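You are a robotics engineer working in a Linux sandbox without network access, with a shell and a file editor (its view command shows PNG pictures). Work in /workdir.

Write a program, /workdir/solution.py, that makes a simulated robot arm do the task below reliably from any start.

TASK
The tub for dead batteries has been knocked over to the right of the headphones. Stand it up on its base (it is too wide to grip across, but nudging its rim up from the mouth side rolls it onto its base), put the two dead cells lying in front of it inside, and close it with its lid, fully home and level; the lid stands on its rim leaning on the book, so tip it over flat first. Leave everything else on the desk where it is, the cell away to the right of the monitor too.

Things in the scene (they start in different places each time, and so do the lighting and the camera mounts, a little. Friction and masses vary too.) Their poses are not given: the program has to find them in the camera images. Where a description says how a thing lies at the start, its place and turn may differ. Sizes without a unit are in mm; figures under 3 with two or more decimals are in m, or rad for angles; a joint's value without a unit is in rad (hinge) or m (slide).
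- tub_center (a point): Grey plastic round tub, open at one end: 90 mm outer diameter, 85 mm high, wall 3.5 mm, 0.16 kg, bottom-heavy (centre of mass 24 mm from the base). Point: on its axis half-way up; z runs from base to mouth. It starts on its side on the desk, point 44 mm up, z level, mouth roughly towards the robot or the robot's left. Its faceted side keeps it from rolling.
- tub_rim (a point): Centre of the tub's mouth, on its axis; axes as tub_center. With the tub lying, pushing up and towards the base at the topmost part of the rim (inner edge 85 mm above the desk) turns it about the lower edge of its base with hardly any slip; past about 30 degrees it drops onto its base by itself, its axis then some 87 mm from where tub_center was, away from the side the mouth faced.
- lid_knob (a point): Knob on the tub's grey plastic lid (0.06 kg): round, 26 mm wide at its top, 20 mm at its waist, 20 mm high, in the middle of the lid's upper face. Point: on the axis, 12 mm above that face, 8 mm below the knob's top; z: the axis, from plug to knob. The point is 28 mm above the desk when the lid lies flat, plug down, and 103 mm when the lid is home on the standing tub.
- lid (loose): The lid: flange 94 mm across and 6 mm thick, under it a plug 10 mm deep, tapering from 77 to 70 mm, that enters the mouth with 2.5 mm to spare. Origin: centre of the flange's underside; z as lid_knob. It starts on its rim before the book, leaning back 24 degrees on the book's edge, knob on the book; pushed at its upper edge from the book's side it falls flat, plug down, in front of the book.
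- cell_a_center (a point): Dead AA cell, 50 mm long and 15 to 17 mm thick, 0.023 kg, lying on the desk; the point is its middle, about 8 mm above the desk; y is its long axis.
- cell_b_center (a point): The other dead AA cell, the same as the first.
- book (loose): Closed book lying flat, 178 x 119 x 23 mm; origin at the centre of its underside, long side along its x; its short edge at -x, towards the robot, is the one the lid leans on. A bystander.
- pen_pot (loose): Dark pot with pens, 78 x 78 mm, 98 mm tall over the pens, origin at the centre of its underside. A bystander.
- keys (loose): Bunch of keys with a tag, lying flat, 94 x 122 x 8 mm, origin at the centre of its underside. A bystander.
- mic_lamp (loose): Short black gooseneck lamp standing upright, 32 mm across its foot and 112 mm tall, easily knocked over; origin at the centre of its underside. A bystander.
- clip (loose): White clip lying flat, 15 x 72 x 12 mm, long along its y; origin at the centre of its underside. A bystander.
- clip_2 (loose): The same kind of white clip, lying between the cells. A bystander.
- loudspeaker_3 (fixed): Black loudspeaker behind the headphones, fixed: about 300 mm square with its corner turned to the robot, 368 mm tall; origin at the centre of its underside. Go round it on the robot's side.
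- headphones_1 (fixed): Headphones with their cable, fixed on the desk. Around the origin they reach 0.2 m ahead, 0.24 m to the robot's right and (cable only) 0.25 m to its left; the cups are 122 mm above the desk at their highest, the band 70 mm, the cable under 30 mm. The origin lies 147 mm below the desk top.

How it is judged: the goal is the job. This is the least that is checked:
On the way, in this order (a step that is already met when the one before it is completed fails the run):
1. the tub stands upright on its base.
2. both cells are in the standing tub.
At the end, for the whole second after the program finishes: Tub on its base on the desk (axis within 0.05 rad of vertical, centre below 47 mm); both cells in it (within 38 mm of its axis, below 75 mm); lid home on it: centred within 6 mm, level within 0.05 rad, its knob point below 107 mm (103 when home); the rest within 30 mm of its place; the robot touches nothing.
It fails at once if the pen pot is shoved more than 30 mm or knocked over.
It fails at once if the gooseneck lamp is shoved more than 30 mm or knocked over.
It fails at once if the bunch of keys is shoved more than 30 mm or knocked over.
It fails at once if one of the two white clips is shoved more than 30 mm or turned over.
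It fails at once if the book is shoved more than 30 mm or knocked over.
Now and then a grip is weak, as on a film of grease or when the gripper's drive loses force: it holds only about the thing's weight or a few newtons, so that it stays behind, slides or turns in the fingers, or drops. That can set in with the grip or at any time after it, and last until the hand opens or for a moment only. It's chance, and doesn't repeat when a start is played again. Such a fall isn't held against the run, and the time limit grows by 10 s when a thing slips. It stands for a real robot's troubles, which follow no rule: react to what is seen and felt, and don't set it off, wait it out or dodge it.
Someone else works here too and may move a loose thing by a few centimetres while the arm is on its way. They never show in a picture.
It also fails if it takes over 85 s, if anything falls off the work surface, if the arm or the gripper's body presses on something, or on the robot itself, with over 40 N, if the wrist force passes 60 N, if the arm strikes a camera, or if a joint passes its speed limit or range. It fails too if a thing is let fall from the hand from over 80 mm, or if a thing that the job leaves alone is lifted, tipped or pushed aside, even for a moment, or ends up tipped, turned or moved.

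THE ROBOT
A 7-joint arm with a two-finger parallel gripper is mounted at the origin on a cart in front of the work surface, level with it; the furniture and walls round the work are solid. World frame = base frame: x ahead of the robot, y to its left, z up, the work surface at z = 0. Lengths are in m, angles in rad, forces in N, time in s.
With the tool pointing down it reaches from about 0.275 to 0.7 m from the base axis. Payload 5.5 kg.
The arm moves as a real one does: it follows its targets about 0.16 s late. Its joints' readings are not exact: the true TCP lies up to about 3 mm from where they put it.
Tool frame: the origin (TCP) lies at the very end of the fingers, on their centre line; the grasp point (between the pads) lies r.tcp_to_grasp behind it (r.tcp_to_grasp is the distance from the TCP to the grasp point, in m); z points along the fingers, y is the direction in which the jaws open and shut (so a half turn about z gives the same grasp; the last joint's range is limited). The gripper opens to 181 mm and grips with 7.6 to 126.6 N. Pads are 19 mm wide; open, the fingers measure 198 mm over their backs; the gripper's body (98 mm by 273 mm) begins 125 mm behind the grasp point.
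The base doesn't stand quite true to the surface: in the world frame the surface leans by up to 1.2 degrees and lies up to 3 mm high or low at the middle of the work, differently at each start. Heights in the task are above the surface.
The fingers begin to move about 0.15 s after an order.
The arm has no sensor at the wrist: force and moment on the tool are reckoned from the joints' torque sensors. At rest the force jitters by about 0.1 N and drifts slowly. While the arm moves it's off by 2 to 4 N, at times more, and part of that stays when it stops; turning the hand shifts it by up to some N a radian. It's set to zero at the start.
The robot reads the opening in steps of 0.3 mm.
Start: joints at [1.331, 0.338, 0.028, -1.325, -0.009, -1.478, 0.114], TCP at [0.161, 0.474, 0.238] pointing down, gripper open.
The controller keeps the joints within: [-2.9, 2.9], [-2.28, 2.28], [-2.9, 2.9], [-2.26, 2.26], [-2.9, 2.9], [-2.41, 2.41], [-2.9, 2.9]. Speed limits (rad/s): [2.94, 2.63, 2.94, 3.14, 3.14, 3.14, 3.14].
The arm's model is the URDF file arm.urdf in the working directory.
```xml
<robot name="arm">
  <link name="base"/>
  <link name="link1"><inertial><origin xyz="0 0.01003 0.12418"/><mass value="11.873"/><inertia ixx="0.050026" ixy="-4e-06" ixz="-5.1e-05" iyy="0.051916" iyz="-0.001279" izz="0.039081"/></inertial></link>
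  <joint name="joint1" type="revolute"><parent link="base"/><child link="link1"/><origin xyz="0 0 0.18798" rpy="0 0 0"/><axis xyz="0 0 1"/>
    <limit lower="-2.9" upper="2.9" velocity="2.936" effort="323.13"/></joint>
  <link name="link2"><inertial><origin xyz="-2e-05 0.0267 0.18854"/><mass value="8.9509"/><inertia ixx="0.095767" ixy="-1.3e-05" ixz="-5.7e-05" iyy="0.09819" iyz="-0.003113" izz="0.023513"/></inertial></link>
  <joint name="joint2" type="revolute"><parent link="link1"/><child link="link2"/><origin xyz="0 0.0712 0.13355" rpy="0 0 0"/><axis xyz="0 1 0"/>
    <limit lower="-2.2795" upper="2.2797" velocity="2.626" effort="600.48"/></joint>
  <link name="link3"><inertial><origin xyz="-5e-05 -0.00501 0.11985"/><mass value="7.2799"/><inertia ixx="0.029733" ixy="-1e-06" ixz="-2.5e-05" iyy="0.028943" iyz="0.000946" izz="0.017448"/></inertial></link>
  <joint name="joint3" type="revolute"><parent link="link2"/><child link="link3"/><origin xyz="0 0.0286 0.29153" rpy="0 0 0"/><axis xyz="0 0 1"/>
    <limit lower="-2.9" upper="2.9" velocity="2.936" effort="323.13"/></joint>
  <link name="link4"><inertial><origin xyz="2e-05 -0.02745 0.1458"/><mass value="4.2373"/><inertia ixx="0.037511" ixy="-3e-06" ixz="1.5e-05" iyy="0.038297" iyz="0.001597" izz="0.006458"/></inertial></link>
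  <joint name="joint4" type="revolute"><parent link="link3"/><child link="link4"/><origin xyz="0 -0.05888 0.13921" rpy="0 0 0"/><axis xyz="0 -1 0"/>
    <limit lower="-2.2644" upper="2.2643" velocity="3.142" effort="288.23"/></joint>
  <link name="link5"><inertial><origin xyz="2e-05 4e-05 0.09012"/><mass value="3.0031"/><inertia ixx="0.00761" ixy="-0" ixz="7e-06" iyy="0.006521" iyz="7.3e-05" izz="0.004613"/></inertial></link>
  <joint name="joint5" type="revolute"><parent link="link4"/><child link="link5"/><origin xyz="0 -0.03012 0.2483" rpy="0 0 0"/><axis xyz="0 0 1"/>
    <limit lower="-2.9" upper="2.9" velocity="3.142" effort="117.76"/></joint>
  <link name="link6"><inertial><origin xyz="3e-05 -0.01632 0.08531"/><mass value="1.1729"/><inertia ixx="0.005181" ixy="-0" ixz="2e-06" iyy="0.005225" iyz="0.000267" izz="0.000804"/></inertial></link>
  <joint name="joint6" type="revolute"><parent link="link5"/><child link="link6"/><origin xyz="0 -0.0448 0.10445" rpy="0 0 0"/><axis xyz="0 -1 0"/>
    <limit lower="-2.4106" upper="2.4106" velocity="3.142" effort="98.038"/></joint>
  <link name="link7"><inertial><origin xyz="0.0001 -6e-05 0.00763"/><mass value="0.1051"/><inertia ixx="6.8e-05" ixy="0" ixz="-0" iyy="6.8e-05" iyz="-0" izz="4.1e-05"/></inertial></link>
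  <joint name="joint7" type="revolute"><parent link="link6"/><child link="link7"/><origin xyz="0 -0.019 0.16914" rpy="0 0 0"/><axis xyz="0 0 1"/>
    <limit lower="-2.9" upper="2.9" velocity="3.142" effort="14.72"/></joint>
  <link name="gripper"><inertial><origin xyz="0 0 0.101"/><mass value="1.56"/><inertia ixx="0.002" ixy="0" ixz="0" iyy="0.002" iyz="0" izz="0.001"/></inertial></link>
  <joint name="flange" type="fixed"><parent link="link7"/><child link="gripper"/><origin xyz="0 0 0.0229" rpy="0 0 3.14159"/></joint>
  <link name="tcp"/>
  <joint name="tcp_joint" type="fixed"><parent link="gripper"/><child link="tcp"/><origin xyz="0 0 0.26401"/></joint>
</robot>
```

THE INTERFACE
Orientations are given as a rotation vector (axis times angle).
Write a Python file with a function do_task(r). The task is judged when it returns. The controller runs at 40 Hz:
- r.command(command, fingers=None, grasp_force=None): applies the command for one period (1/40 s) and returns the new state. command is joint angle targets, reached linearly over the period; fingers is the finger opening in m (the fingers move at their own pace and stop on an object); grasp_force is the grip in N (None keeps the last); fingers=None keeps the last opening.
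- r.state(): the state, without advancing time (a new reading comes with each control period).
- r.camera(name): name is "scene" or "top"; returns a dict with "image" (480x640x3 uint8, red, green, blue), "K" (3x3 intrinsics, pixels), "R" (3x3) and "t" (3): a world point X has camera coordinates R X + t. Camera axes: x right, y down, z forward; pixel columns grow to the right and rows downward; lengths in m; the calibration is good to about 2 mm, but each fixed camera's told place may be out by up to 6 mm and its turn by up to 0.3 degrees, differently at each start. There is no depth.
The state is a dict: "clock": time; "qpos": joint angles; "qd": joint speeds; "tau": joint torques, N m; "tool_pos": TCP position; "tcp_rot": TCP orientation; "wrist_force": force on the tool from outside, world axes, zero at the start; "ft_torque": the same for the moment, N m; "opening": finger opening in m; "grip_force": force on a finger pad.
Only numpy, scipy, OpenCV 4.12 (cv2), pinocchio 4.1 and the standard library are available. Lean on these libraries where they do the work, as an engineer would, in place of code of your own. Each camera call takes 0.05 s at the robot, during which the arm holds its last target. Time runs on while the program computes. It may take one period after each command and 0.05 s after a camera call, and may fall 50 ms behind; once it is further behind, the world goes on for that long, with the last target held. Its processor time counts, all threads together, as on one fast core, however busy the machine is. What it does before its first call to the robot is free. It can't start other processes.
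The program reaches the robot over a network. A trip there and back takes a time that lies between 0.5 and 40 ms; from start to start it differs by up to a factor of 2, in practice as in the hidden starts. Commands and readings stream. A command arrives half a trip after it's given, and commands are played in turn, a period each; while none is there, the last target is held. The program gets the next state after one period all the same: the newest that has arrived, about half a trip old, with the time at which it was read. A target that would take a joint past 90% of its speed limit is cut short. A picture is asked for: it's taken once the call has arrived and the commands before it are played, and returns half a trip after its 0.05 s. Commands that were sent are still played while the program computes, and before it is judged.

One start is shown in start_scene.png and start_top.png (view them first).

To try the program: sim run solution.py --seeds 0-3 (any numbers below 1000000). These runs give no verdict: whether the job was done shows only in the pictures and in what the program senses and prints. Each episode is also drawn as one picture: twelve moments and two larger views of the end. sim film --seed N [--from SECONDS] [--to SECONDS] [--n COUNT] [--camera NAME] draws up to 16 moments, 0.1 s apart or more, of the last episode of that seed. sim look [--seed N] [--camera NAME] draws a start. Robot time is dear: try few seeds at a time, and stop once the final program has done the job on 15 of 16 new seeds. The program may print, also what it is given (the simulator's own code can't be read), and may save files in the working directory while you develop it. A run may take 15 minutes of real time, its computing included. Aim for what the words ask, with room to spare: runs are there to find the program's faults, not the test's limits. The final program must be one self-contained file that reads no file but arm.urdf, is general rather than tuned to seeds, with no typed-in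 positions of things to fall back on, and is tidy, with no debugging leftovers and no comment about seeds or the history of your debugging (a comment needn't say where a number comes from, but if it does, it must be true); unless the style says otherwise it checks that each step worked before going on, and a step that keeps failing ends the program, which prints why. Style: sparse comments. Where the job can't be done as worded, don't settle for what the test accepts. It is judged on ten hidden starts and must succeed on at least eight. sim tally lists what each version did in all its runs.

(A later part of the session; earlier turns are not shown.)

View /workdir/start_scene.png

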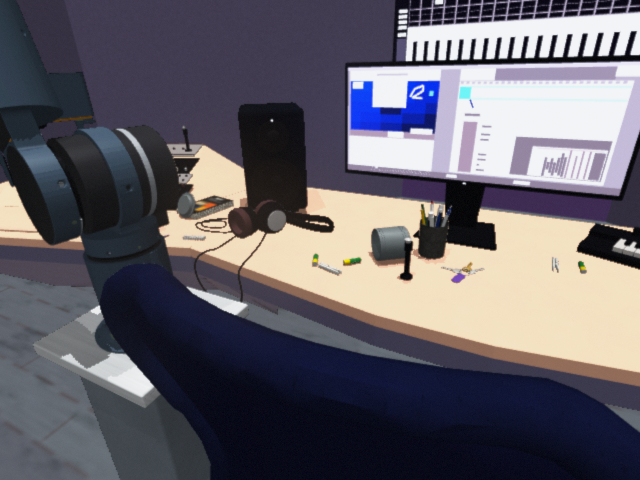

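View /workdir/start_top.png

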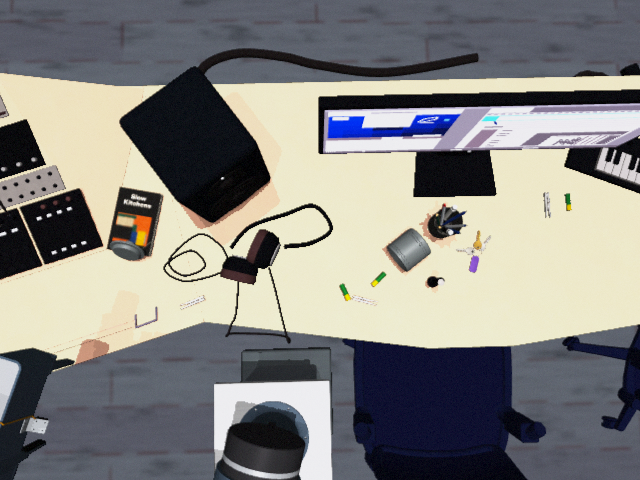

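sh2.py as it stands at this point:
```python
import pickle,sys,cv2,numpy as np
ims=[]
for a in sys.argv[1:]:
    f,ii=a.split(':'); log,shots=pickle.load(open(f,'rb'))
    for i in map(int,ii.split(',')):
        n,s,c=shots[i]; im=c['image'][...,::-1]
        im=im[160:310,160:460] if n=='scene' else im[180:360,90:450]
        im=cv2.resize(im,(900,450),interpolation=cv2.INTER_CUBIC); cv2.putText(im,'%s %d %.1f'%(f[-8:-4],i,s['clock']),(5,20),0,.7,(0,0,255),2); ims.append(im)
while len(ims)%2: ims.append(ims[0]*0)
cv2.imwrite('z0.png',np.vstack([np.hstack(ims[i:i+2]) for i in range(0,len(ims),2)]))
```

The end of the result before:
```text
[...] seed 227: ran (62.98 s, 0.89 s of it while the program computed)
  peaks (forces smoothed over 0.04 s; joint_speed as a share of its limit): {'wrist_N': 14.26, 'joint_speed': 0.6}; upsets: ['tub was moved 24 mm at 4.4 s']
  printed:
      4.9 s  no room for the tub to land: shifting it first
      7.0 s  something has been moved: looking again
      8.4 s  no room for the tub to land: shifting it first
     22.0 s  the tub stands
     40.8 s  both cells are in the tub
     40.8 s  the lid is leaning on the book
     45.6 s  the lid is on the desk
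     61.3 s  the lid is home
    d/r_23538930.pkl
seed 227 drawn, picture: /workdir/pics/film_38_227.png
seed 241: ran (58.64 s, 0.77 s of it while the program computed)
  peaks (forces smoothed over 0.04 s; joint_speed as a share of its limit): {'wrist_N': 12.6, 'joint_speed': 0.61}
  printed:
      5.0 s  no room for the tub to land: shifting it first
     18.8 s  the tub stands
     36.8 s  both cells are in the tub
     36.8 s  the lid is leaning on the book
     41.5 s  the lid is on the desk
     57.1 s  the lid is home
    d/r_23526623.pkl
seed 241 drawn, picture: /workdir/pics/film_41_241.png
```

```bash
cd /workdir; sim tally | tail -9; python3 - <<'E'
import pickle,numpy as np
for f in('d/r_23550997.pkl','d/r_23520115.pkl','d/r_23538930.pkl','d/r_23526623.pkl'):
    log,_=pickle.load(open(f,'rb')); o=[round(s['opening']*1000) for _,_,s in log if s['grip_force']>10]; print(f,[a for a,b in zip(o,[0]+o) if abs(a-b)>1])
E
python3 sh2.py d/r_23550997.pkl:5,7,8,10 d/r_23520115.pkl:0,5 d/r_23538930.pkl:-2,-1
```

View /workdir/z0.png

```text
version 8, dev.py: 2 runs, on seeds 1-2; peak wrist force 24 N, highest fall 13 mm, largest shift of a thing to be left alone 0 mm
version 9, dev.py: 4 runs, on seeds 3-6; peak wrist force 37 N, highest fall 14 mm, largest shift of a thing to be left alone 0 mm
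version 10, dev.py: 2 runs, on seeds 7-8; peak wrist force 26 N, highest fall 21 mm, largest shift of a thing to be left alone 0 mm
version 11, dev2.py: 1 runs, on seeds 9; peak wrist force 19 N, highest fall 10 mm, largest shift of a thing to be left alone 0 mm
version 12, dev.py: 2 runs, on seeds 10-11; peak wrist force 10 N, highest fall 19 mm, largest shift of a thing to be left alone 0 mm
version 13, solution.py: 6 runs, on seeds 100-105; peak wrist force 62 N, highest fall 14 mm, largest shift of a thing to be left alone 0 mm
version 14, g1.py: 1 runs, on seeds 100; peak wrist force 0 N, highest fall 0 mm, largest shift of a thing to be left alone 0 mm
version 15, dev.py: 5 runs, on seeds 100,105,220,227,241; peak wrist force 14 N, highest fall 16 mm, largest shift of a thing to be left alone 0 mm
The program as it stands hasn't run.
d/r_23550997.pkl [84, 16, 25]
d/r_23520115.pkl [85, 16, 25]
d/r_23538930.pkl [88, 16, 25]
d/r_23526623.pkl [88, 16, 50, 25]
```

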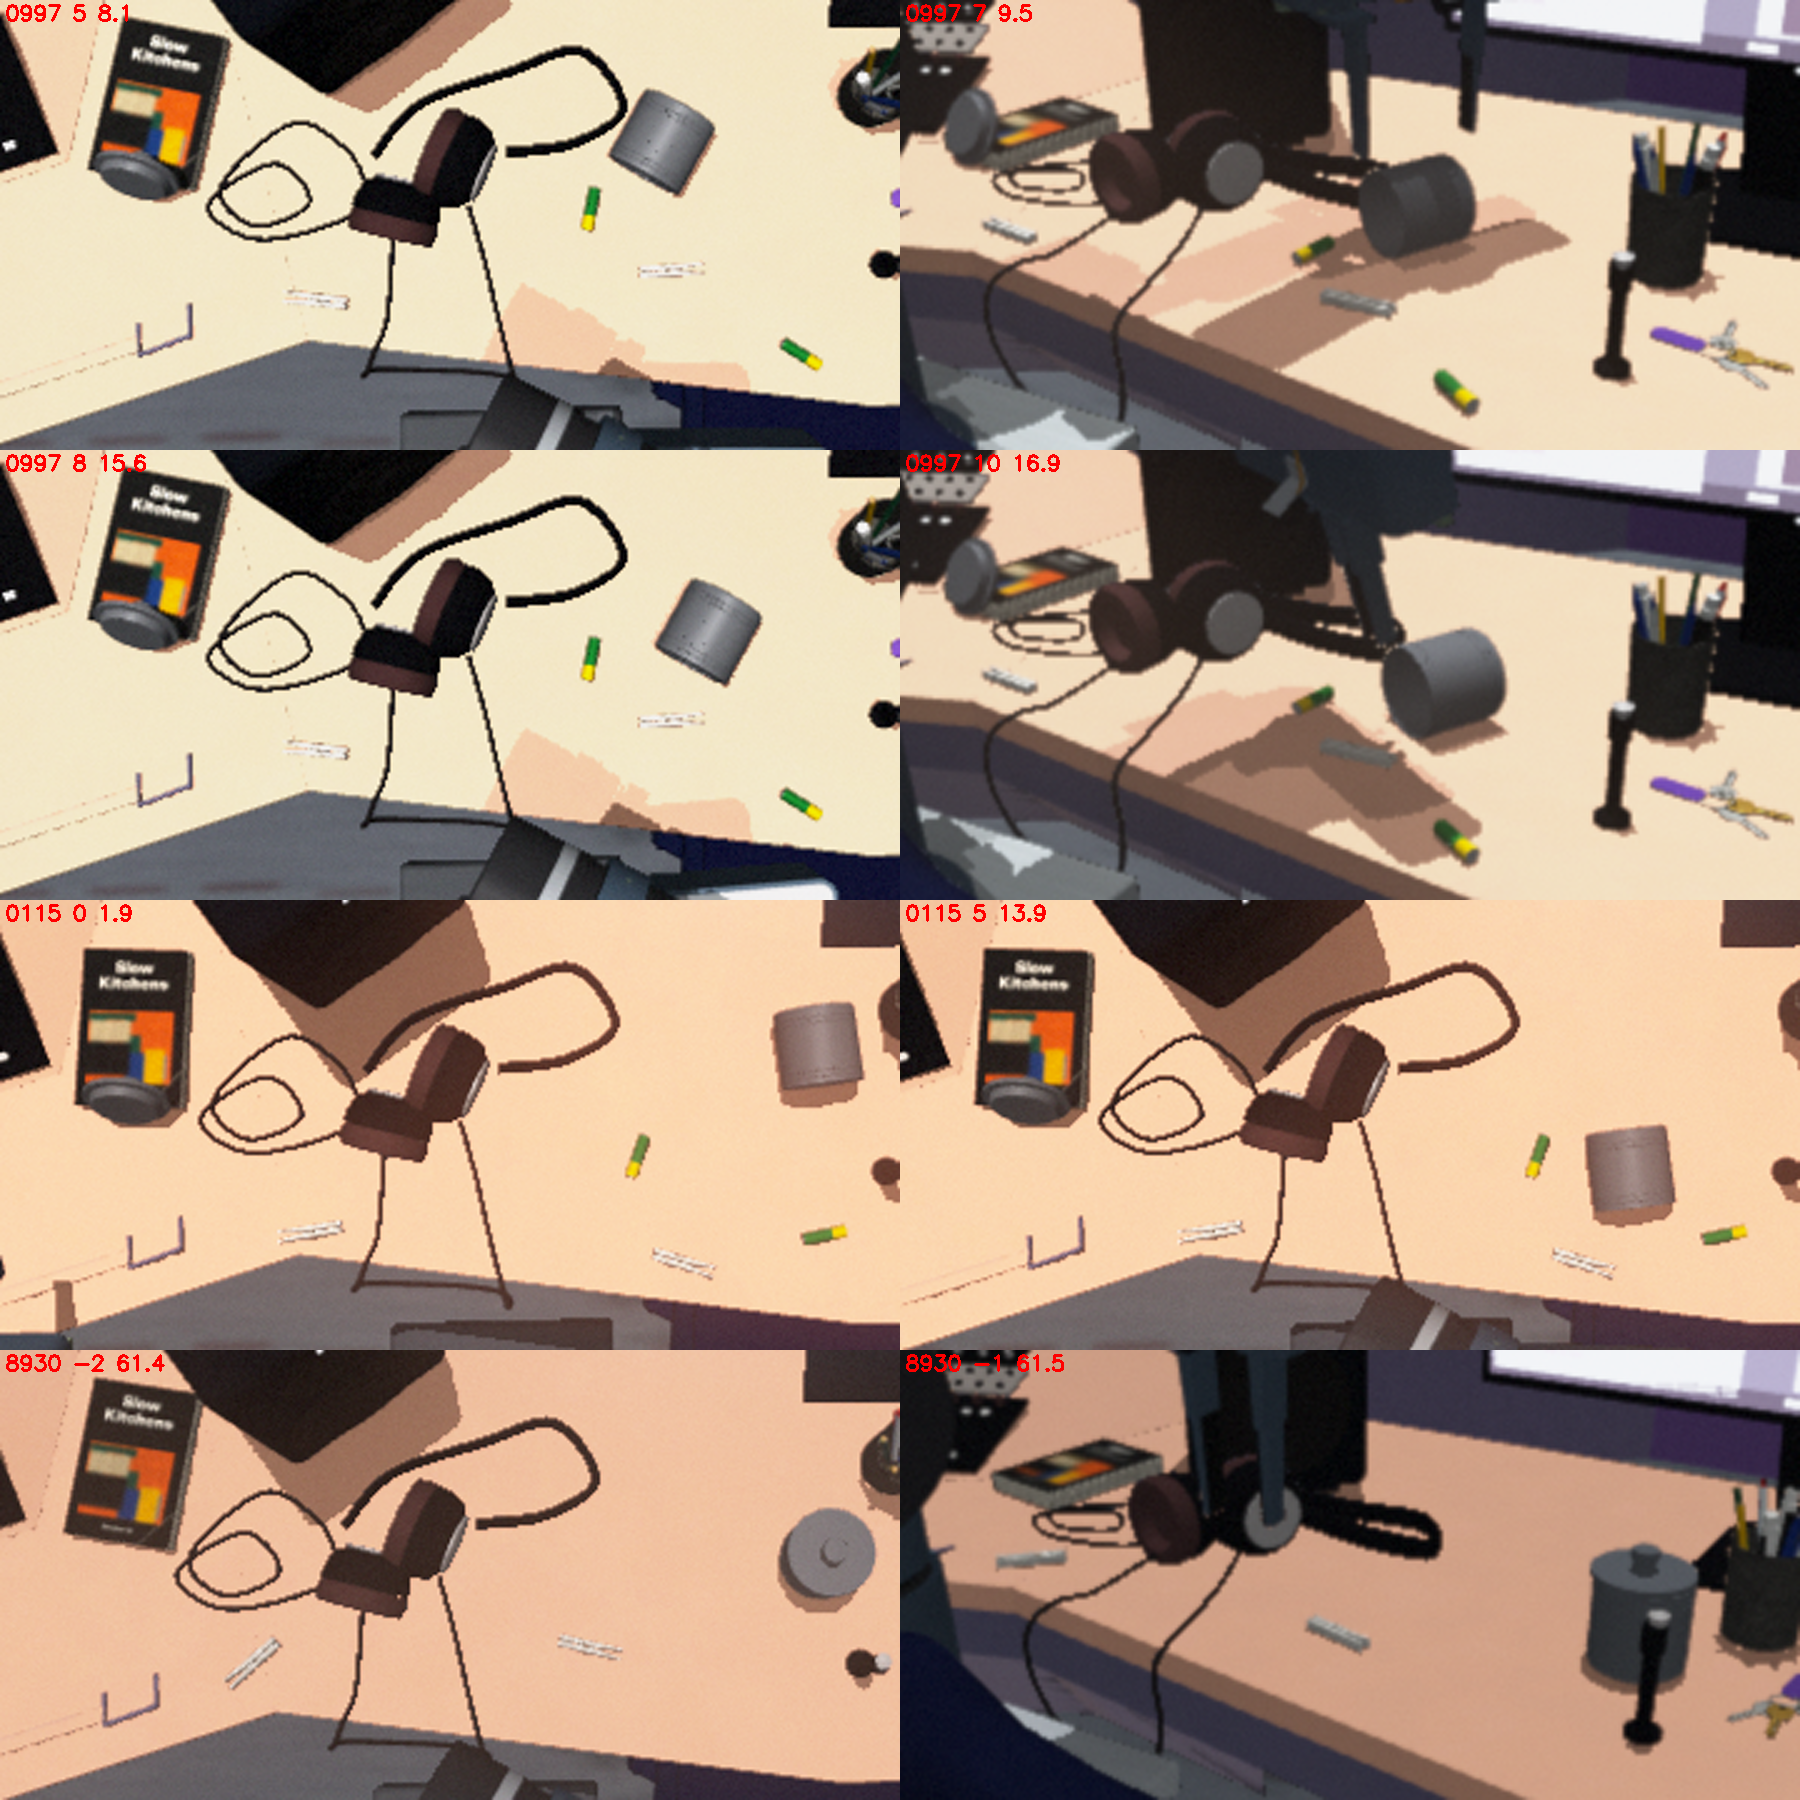

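```bash
cd /workdir; awk 'length>120{print FNR": "length}' solution.py; grep -n "print(" solution.py; python3 - <<'E'
import ast,re
s=open('solution.py').read(); t=ast.parse(s)
names={n.name for n in ast.walk(t) if isinstance(n,(ast.FunctionDef,ast.ClassDef))}|{n.id for n in ast.walk(t) if isinstance(n,ast.Name) and isinstance(n.ctx,ast.Store)}
print([n for n in names if len(re.findall(r'\b'+n+r'\b',s))<2])
E
sim run solution.py --seeds 300-307
```

```text
623:def footprint(view, shape, rotation, origin, z, margin):
764:        print(f"{self.arm.state['clock']:5.1f} s  {text}")
833:            own = footprint(self.top, TUB, *lying(np.r_[tub.centre, tub.mouth]), z, 0.008)
915:        own = footprint(self.top, CELL, *lying(np.r_[cell.centre, cell.axis]), z + 0.006, 0.005)
1065:        own = (footprint(self.top, LID, *tilted(lid), z, 0.008)
1066:               | footprint(self.top, TUB, *upright(tub.centre), z, 0.008))
1101:        print(f"Stopped: {failure}.")
['do_task']
seed 300: ran (25.52 s)
  peaks (forces smoothed over 0.04 s; joint_speed as a share of its limit): {'wrist_N': 4.53, 'joint_speed': 0.6}; upsets: ['tub was moved 15 mm at 3.9 s']
  printed:
      6.7 s  something has been moved: looking again
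     13.5 s  the tub stands
    Stopped: a cell is neither on the desk within reach nor in the tub.
seed 301: ran (62.36 s, 0.39 s of it while the program computed)
  peaks (forces smoothed over 0.04 s; joint_speed as a share of its limit): {'wrist_N': 13.19, 'joint_speed': 0.6}; upsets: ['tub was moved 23 mm at 4.1 s']
  printed:
      4.8 s  no room for the tub to land: shifting it first
      7.7 s  something has been moved: looking again
      9.0 s  no room for the tub to land: shifting it first
     22.1 s  the tub stands
     40.1 s  both cells are in the tub
     40.1 s  the lid is leaning on the book
     45.1 s  the lid is on the desk
     61.0 s  the lid is home
seed 302: ran (67.25 s, 0.21 s of it while the program computed)
  peaks (forces smoothed over 0.04 s; joint_speed as a share of its limit): {'wrist_N': 17.0, 'joint_speed': 0.6}; upsets: ['tub was moved 35 mm at 4.2 s']
  printed:
      5.1 s  no room for the tub to land: shifting it first
      7.4 s  something has been moved: looking again
      8.8 s  no room for the tub to land: shifting it first
     21.5 s  the tub stands
     25.9 s  the cell slipped from the fingers
     45.4 s  both cells are in the tub
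     45.4 s  the lid is leaning on the book
     50.3 s  the lid is on the desk
     65.8 s  the lid is home
seed 303: ran (70.51 s, 0.2 s of it while the program computed)
  peaks (forces smoothed over 0.04 s; joint_speed as a share of its limit): {'wrist_N': 5.15, 'joint_speed': 0.61}
  printed:
      4.9 s  no room for the tub to land: shifting it first
     12.9 s  no room for the tub to land: shifting it first
     26.3 s  the tub stands
     36.7 s  something has been moved: looking again
     48.4 s  both cells are in the tub
     48.4 s  the lid is leaning on the book
     53.3 s  the lid is on the desk
     69.0 s  the lid is home
seed 304: ran (51.99 s, 0.4 s of it while the program computed)
  peaks (forces smoothed over 0.04 s; joint_speed as a share of its limit): {'wrist_N': 14.36, 'joint_speed': 0.61}
  printed:
     11.5 s  the tub stands
     29.9 s  both cells are in the tub
     29.9 s  the lid is leaning on the book
     34.8 s  the lid is on the desk
     50.5 s  the lid is home
seed 305: ran (54.85 s, 0.28 s of it while the program computed)
  peaks (forces smoothed over 0.04 s; joint_speed as a share of its limit): {'wrist_N': 13.86, 'joint_speed': 0.6}; upsets: ['tub was moved 32 mm at 3.9 s']
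  printed:
      5.1 s  no room for the tub to land: shifting it first
      7.4 s  something has been moved: looking again
     14.2 s  the tub stands
     32.8 s  both cells are in the tub
     32.8 s  the lid is leaning on the book
     37.7 s  the lid is on the desk
     53.4 s  the lid is home
seed 306: ran (53.59 s, 0.2 s of it while the program computed)
  peaks (forces smoothed over 0.04 s; joint_speed as a share of its limit): {'wrist_N': 11.95, 'joint_speed': 0.6}; upsets: ['tub was moved 31 mm at 3.6 s']
  printed:
      6.7 s  something has been moved: looking again
     13.3 s  the tub stands
     31.7 s  both cells are in the tub
     31.7 s  the lid is leaning on the book
     36.7 s  the lid is on the desk
     52.2 s  the lid is home
seed 307: ran (50.86 s, 0.29 s of it while the program computed)
  peaks (forces smoothed over 0.04 s; joint_speed as a share of its limit): {'wrist_N': 14.72, 'joint_speed': 0.6}
  printed:
     11.8 s  the tub stands
     29.2 s  both cells are in the tub
     29.2 s  the lid is leaning on the book
     34.2 s  the lid is on the desk
     49.4 s  the lid is home
seed 300 drawn, picture: /workdir/pics/film_50_300.png
seed 301 drawn, picture: /workdir/pics/film_50_301.png
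seed 302 drawn, picture: /workdir/pics/film_50_302.png
seed 303 drawn, picture: /workdir/pics/film_50_303.png
seed 304 drawn, picture: /workdir/pics/film_50_304.png
seed 305 drawn, picture: /workdir/pics/film_50_305.png
seed 306 drawn, picture: /workdir/pics/film_50_306.png
seed 307 drawn, picture: /workdir/pics/film_50_307.png
8 run
```

View /workdir/pics/film_50_300.png

View /workdir/pics/film_50_303.png

```bash
cd /workdir; sim tally | tail -2; for i in 300 303; do p=$(sim look --seed $i --camera top | awk '{print $2}'); mv $p L/u$i.png; done; python3 - <<'E'
import cv2,numpy as np
cv2.imwrite('z0.png',np.hstack([cv2.resize(cv2.imread('L/u%d.png'%i)[160:360,240:520],None,fx=3,fy=3,interpolation=cv2.INTER_CUBIC) for i in(300,303)]))
E
```

View /workdir/z0.png

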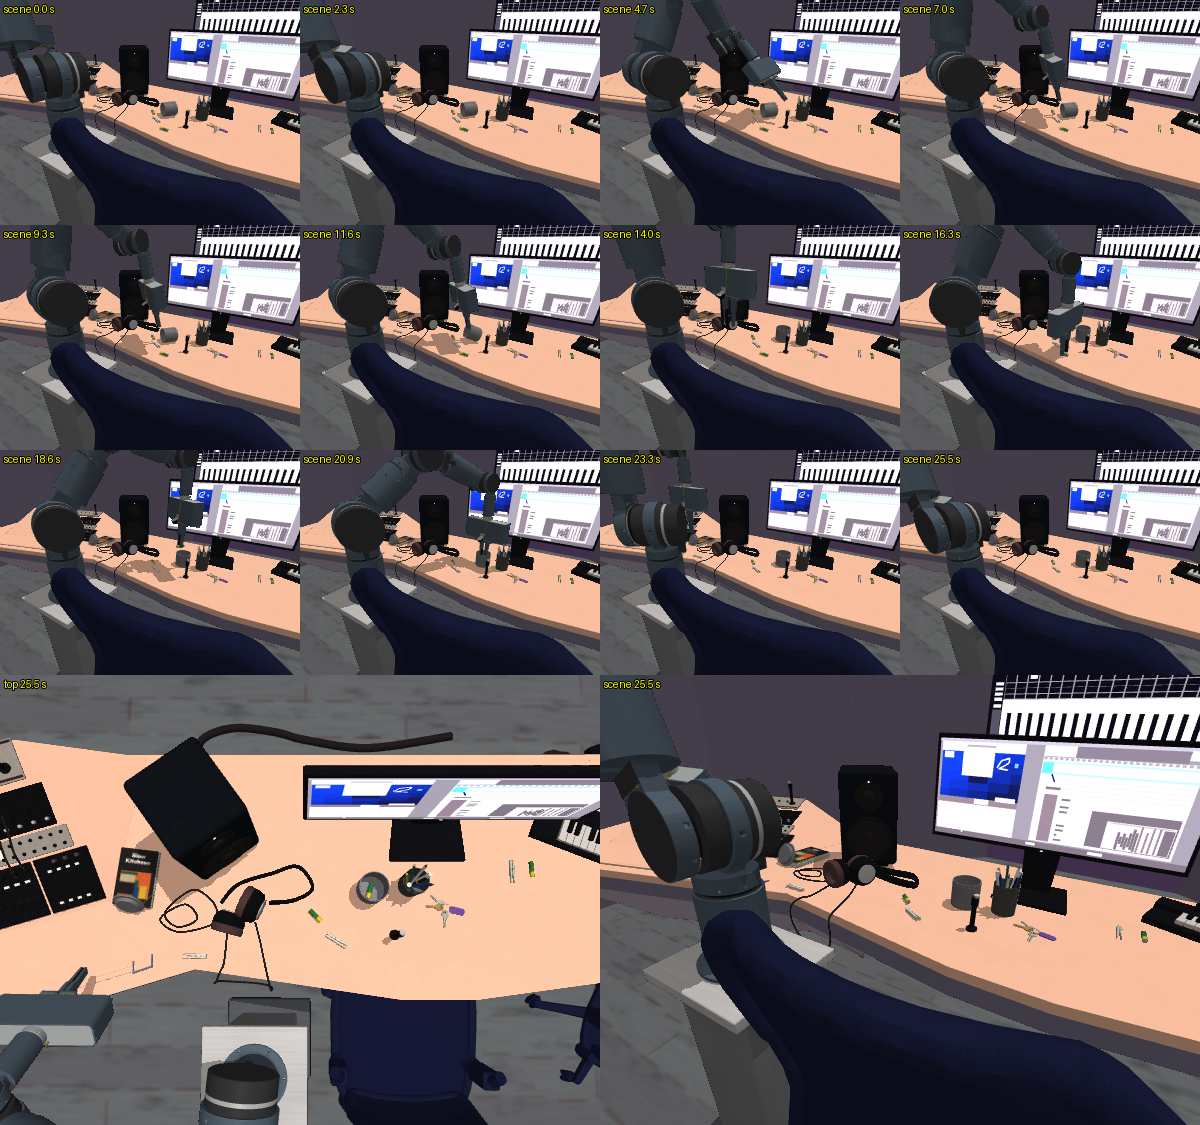

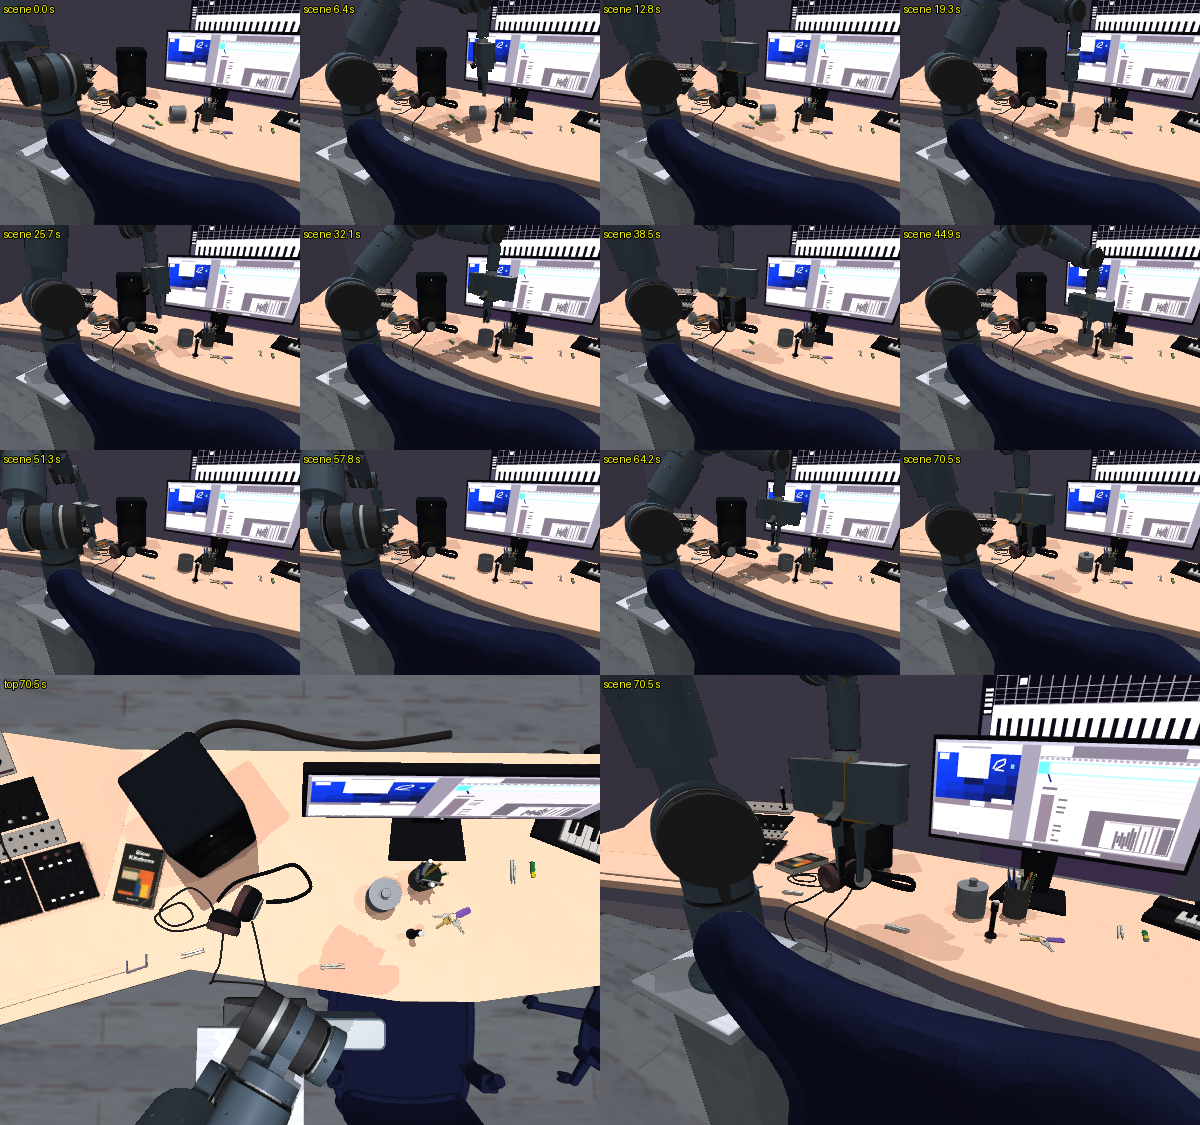

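```text
version 15, dev.py: 5 runs, on seeds 100,105,220,227,241; peak wrist force 14 N, highest fall 16 mm, largest shift of a thing to be left alone 0 mm
version 16, solution.py as it stands: 8 runs, on seeds 300-307; peak wrist force 17 N, highest fall 13 mm, largest shift of a thing to be left alone 3 mm
```

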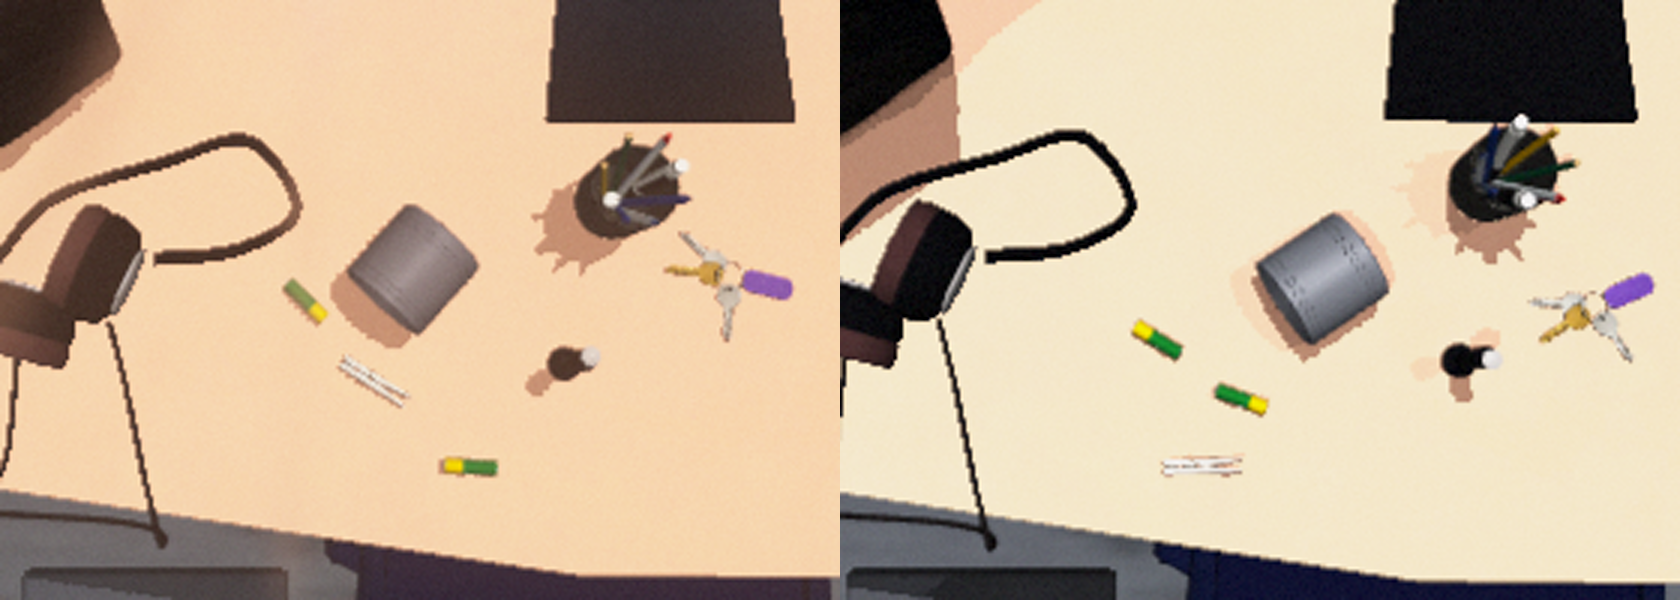

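```bash
cd /workdir; i=300; for T in 25.4 62.3 67.2 70.4 51.9 54.8 53.5 50.8; do p=$(sim film --seed $i --from 0 --to $T --n 2 --camera top | awk '{print $2}'); mv $p L/f$i.png; i=$((i+1)); done; python3 - <<'E'
import cv2,numpy as np
o=[]
for i in range(300,308):
    a=cv2.imread('L/f%d.png'%i); h,w=a.shape[:2]; print(a.shape)
    ww=int(h*4/3+.5); d=cv2.absdiff(a[:,:ww],a[:,ww:2*ww]); d=d[int(h*.3):int(h*.75),int(ww*.15):int(ww*.85)]
    o.append(cv2.resize(cv2.convertScaleAbs(d,alpha=3),(840,405),interpolation=cv2.INTER_NEAREST))
cv2.imwrite('z0.png',np.vstack([np.hstack(o[i:i+2]) for i in range(0,8,2)]))
E
```

View /workdir/z0.png

```text
(450, 1200, 3)
(450, 1200, 3)
(450, 1200, 3)
(450, 1200, 3)
(450, 1200, 3)
(450, 1200, 3)
(450, 1200, 3)
(450, 1200, 3)
```

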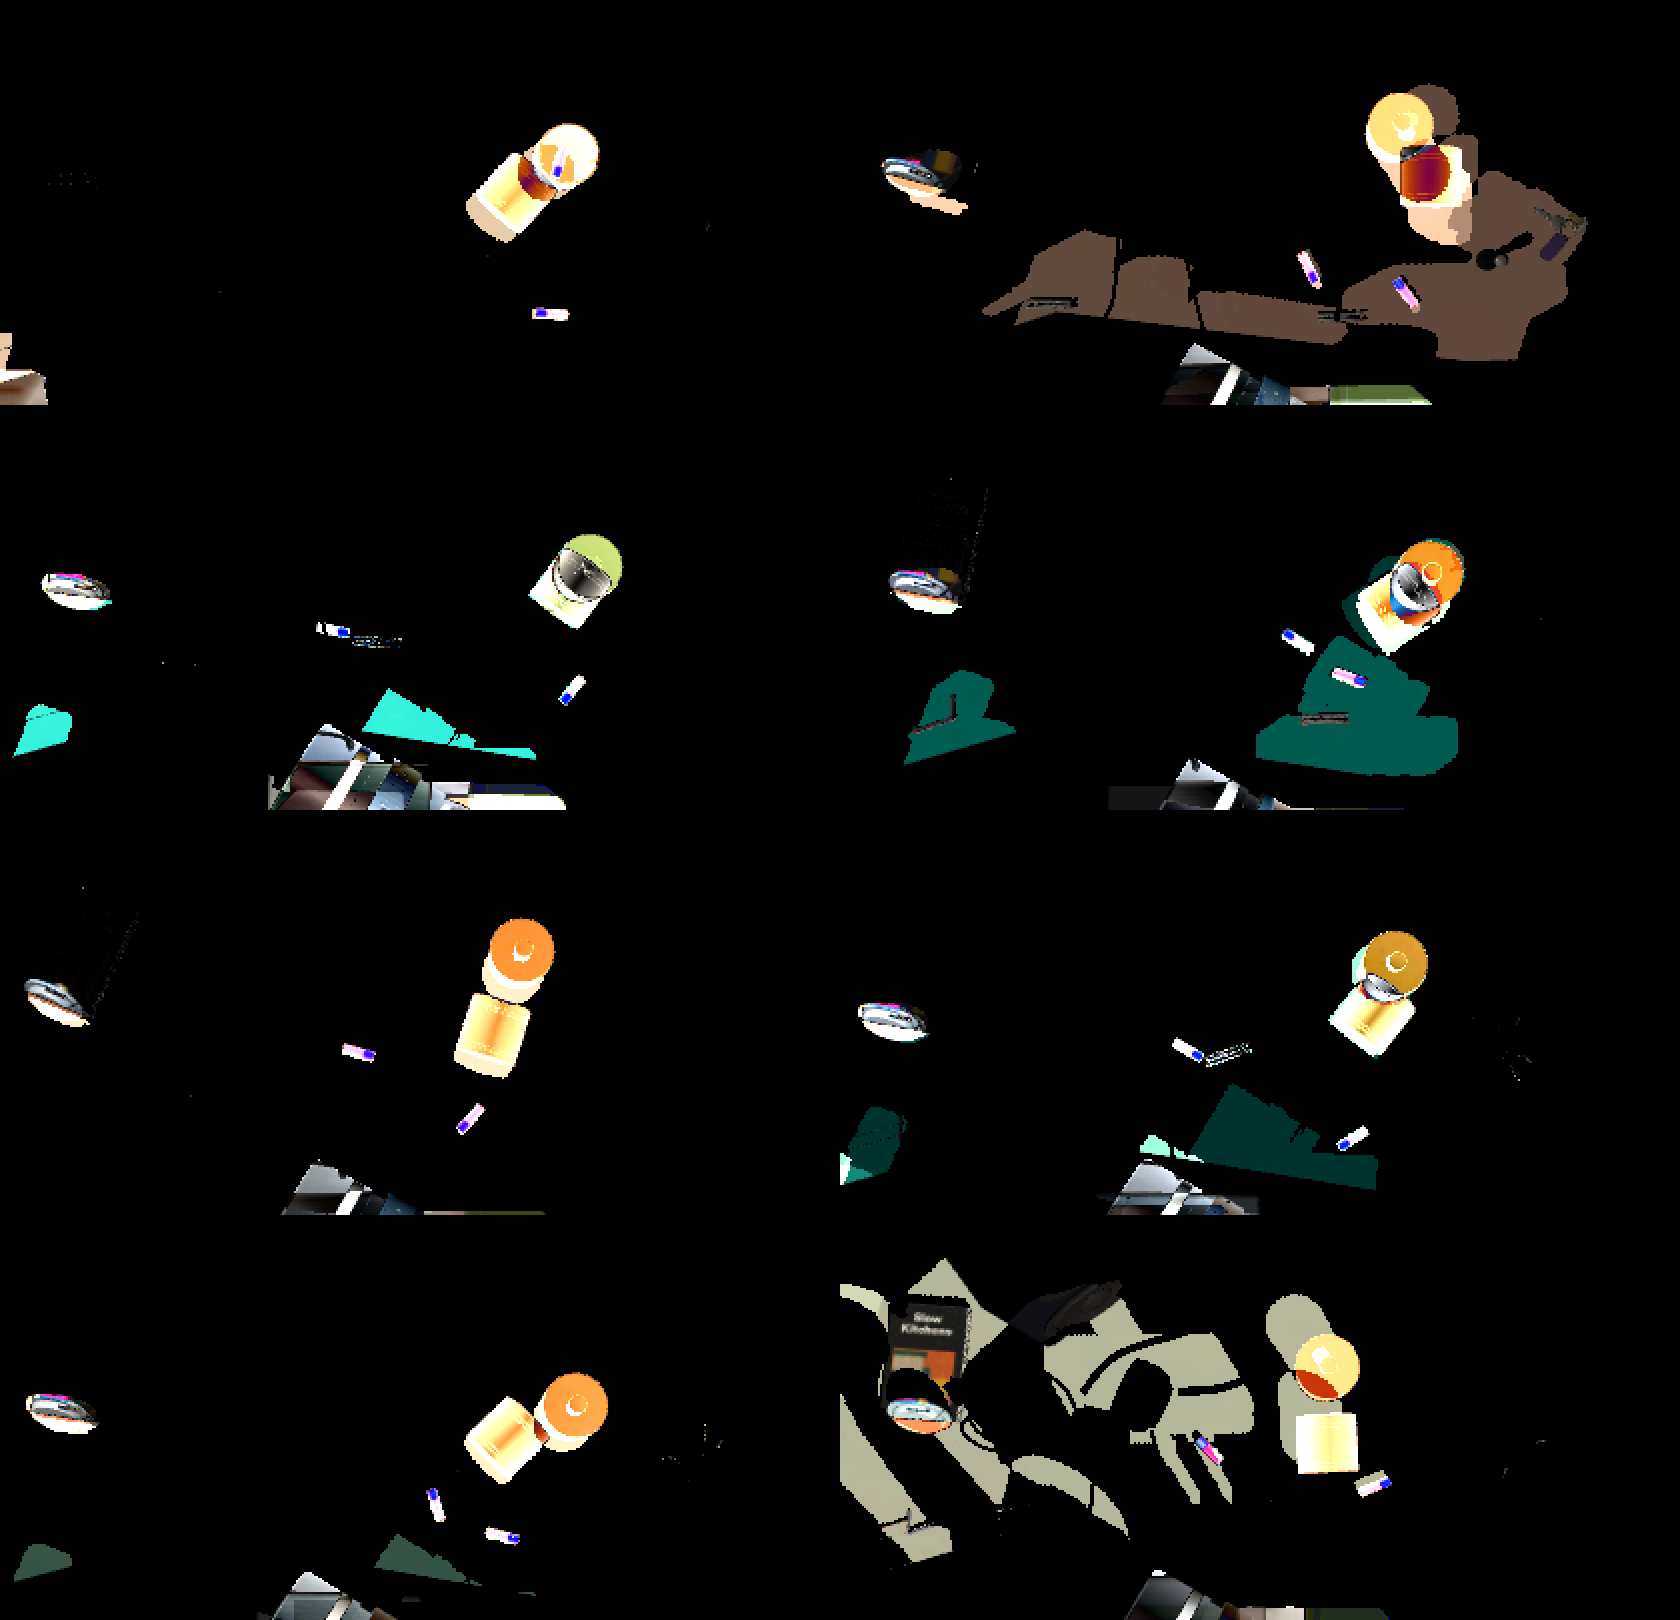

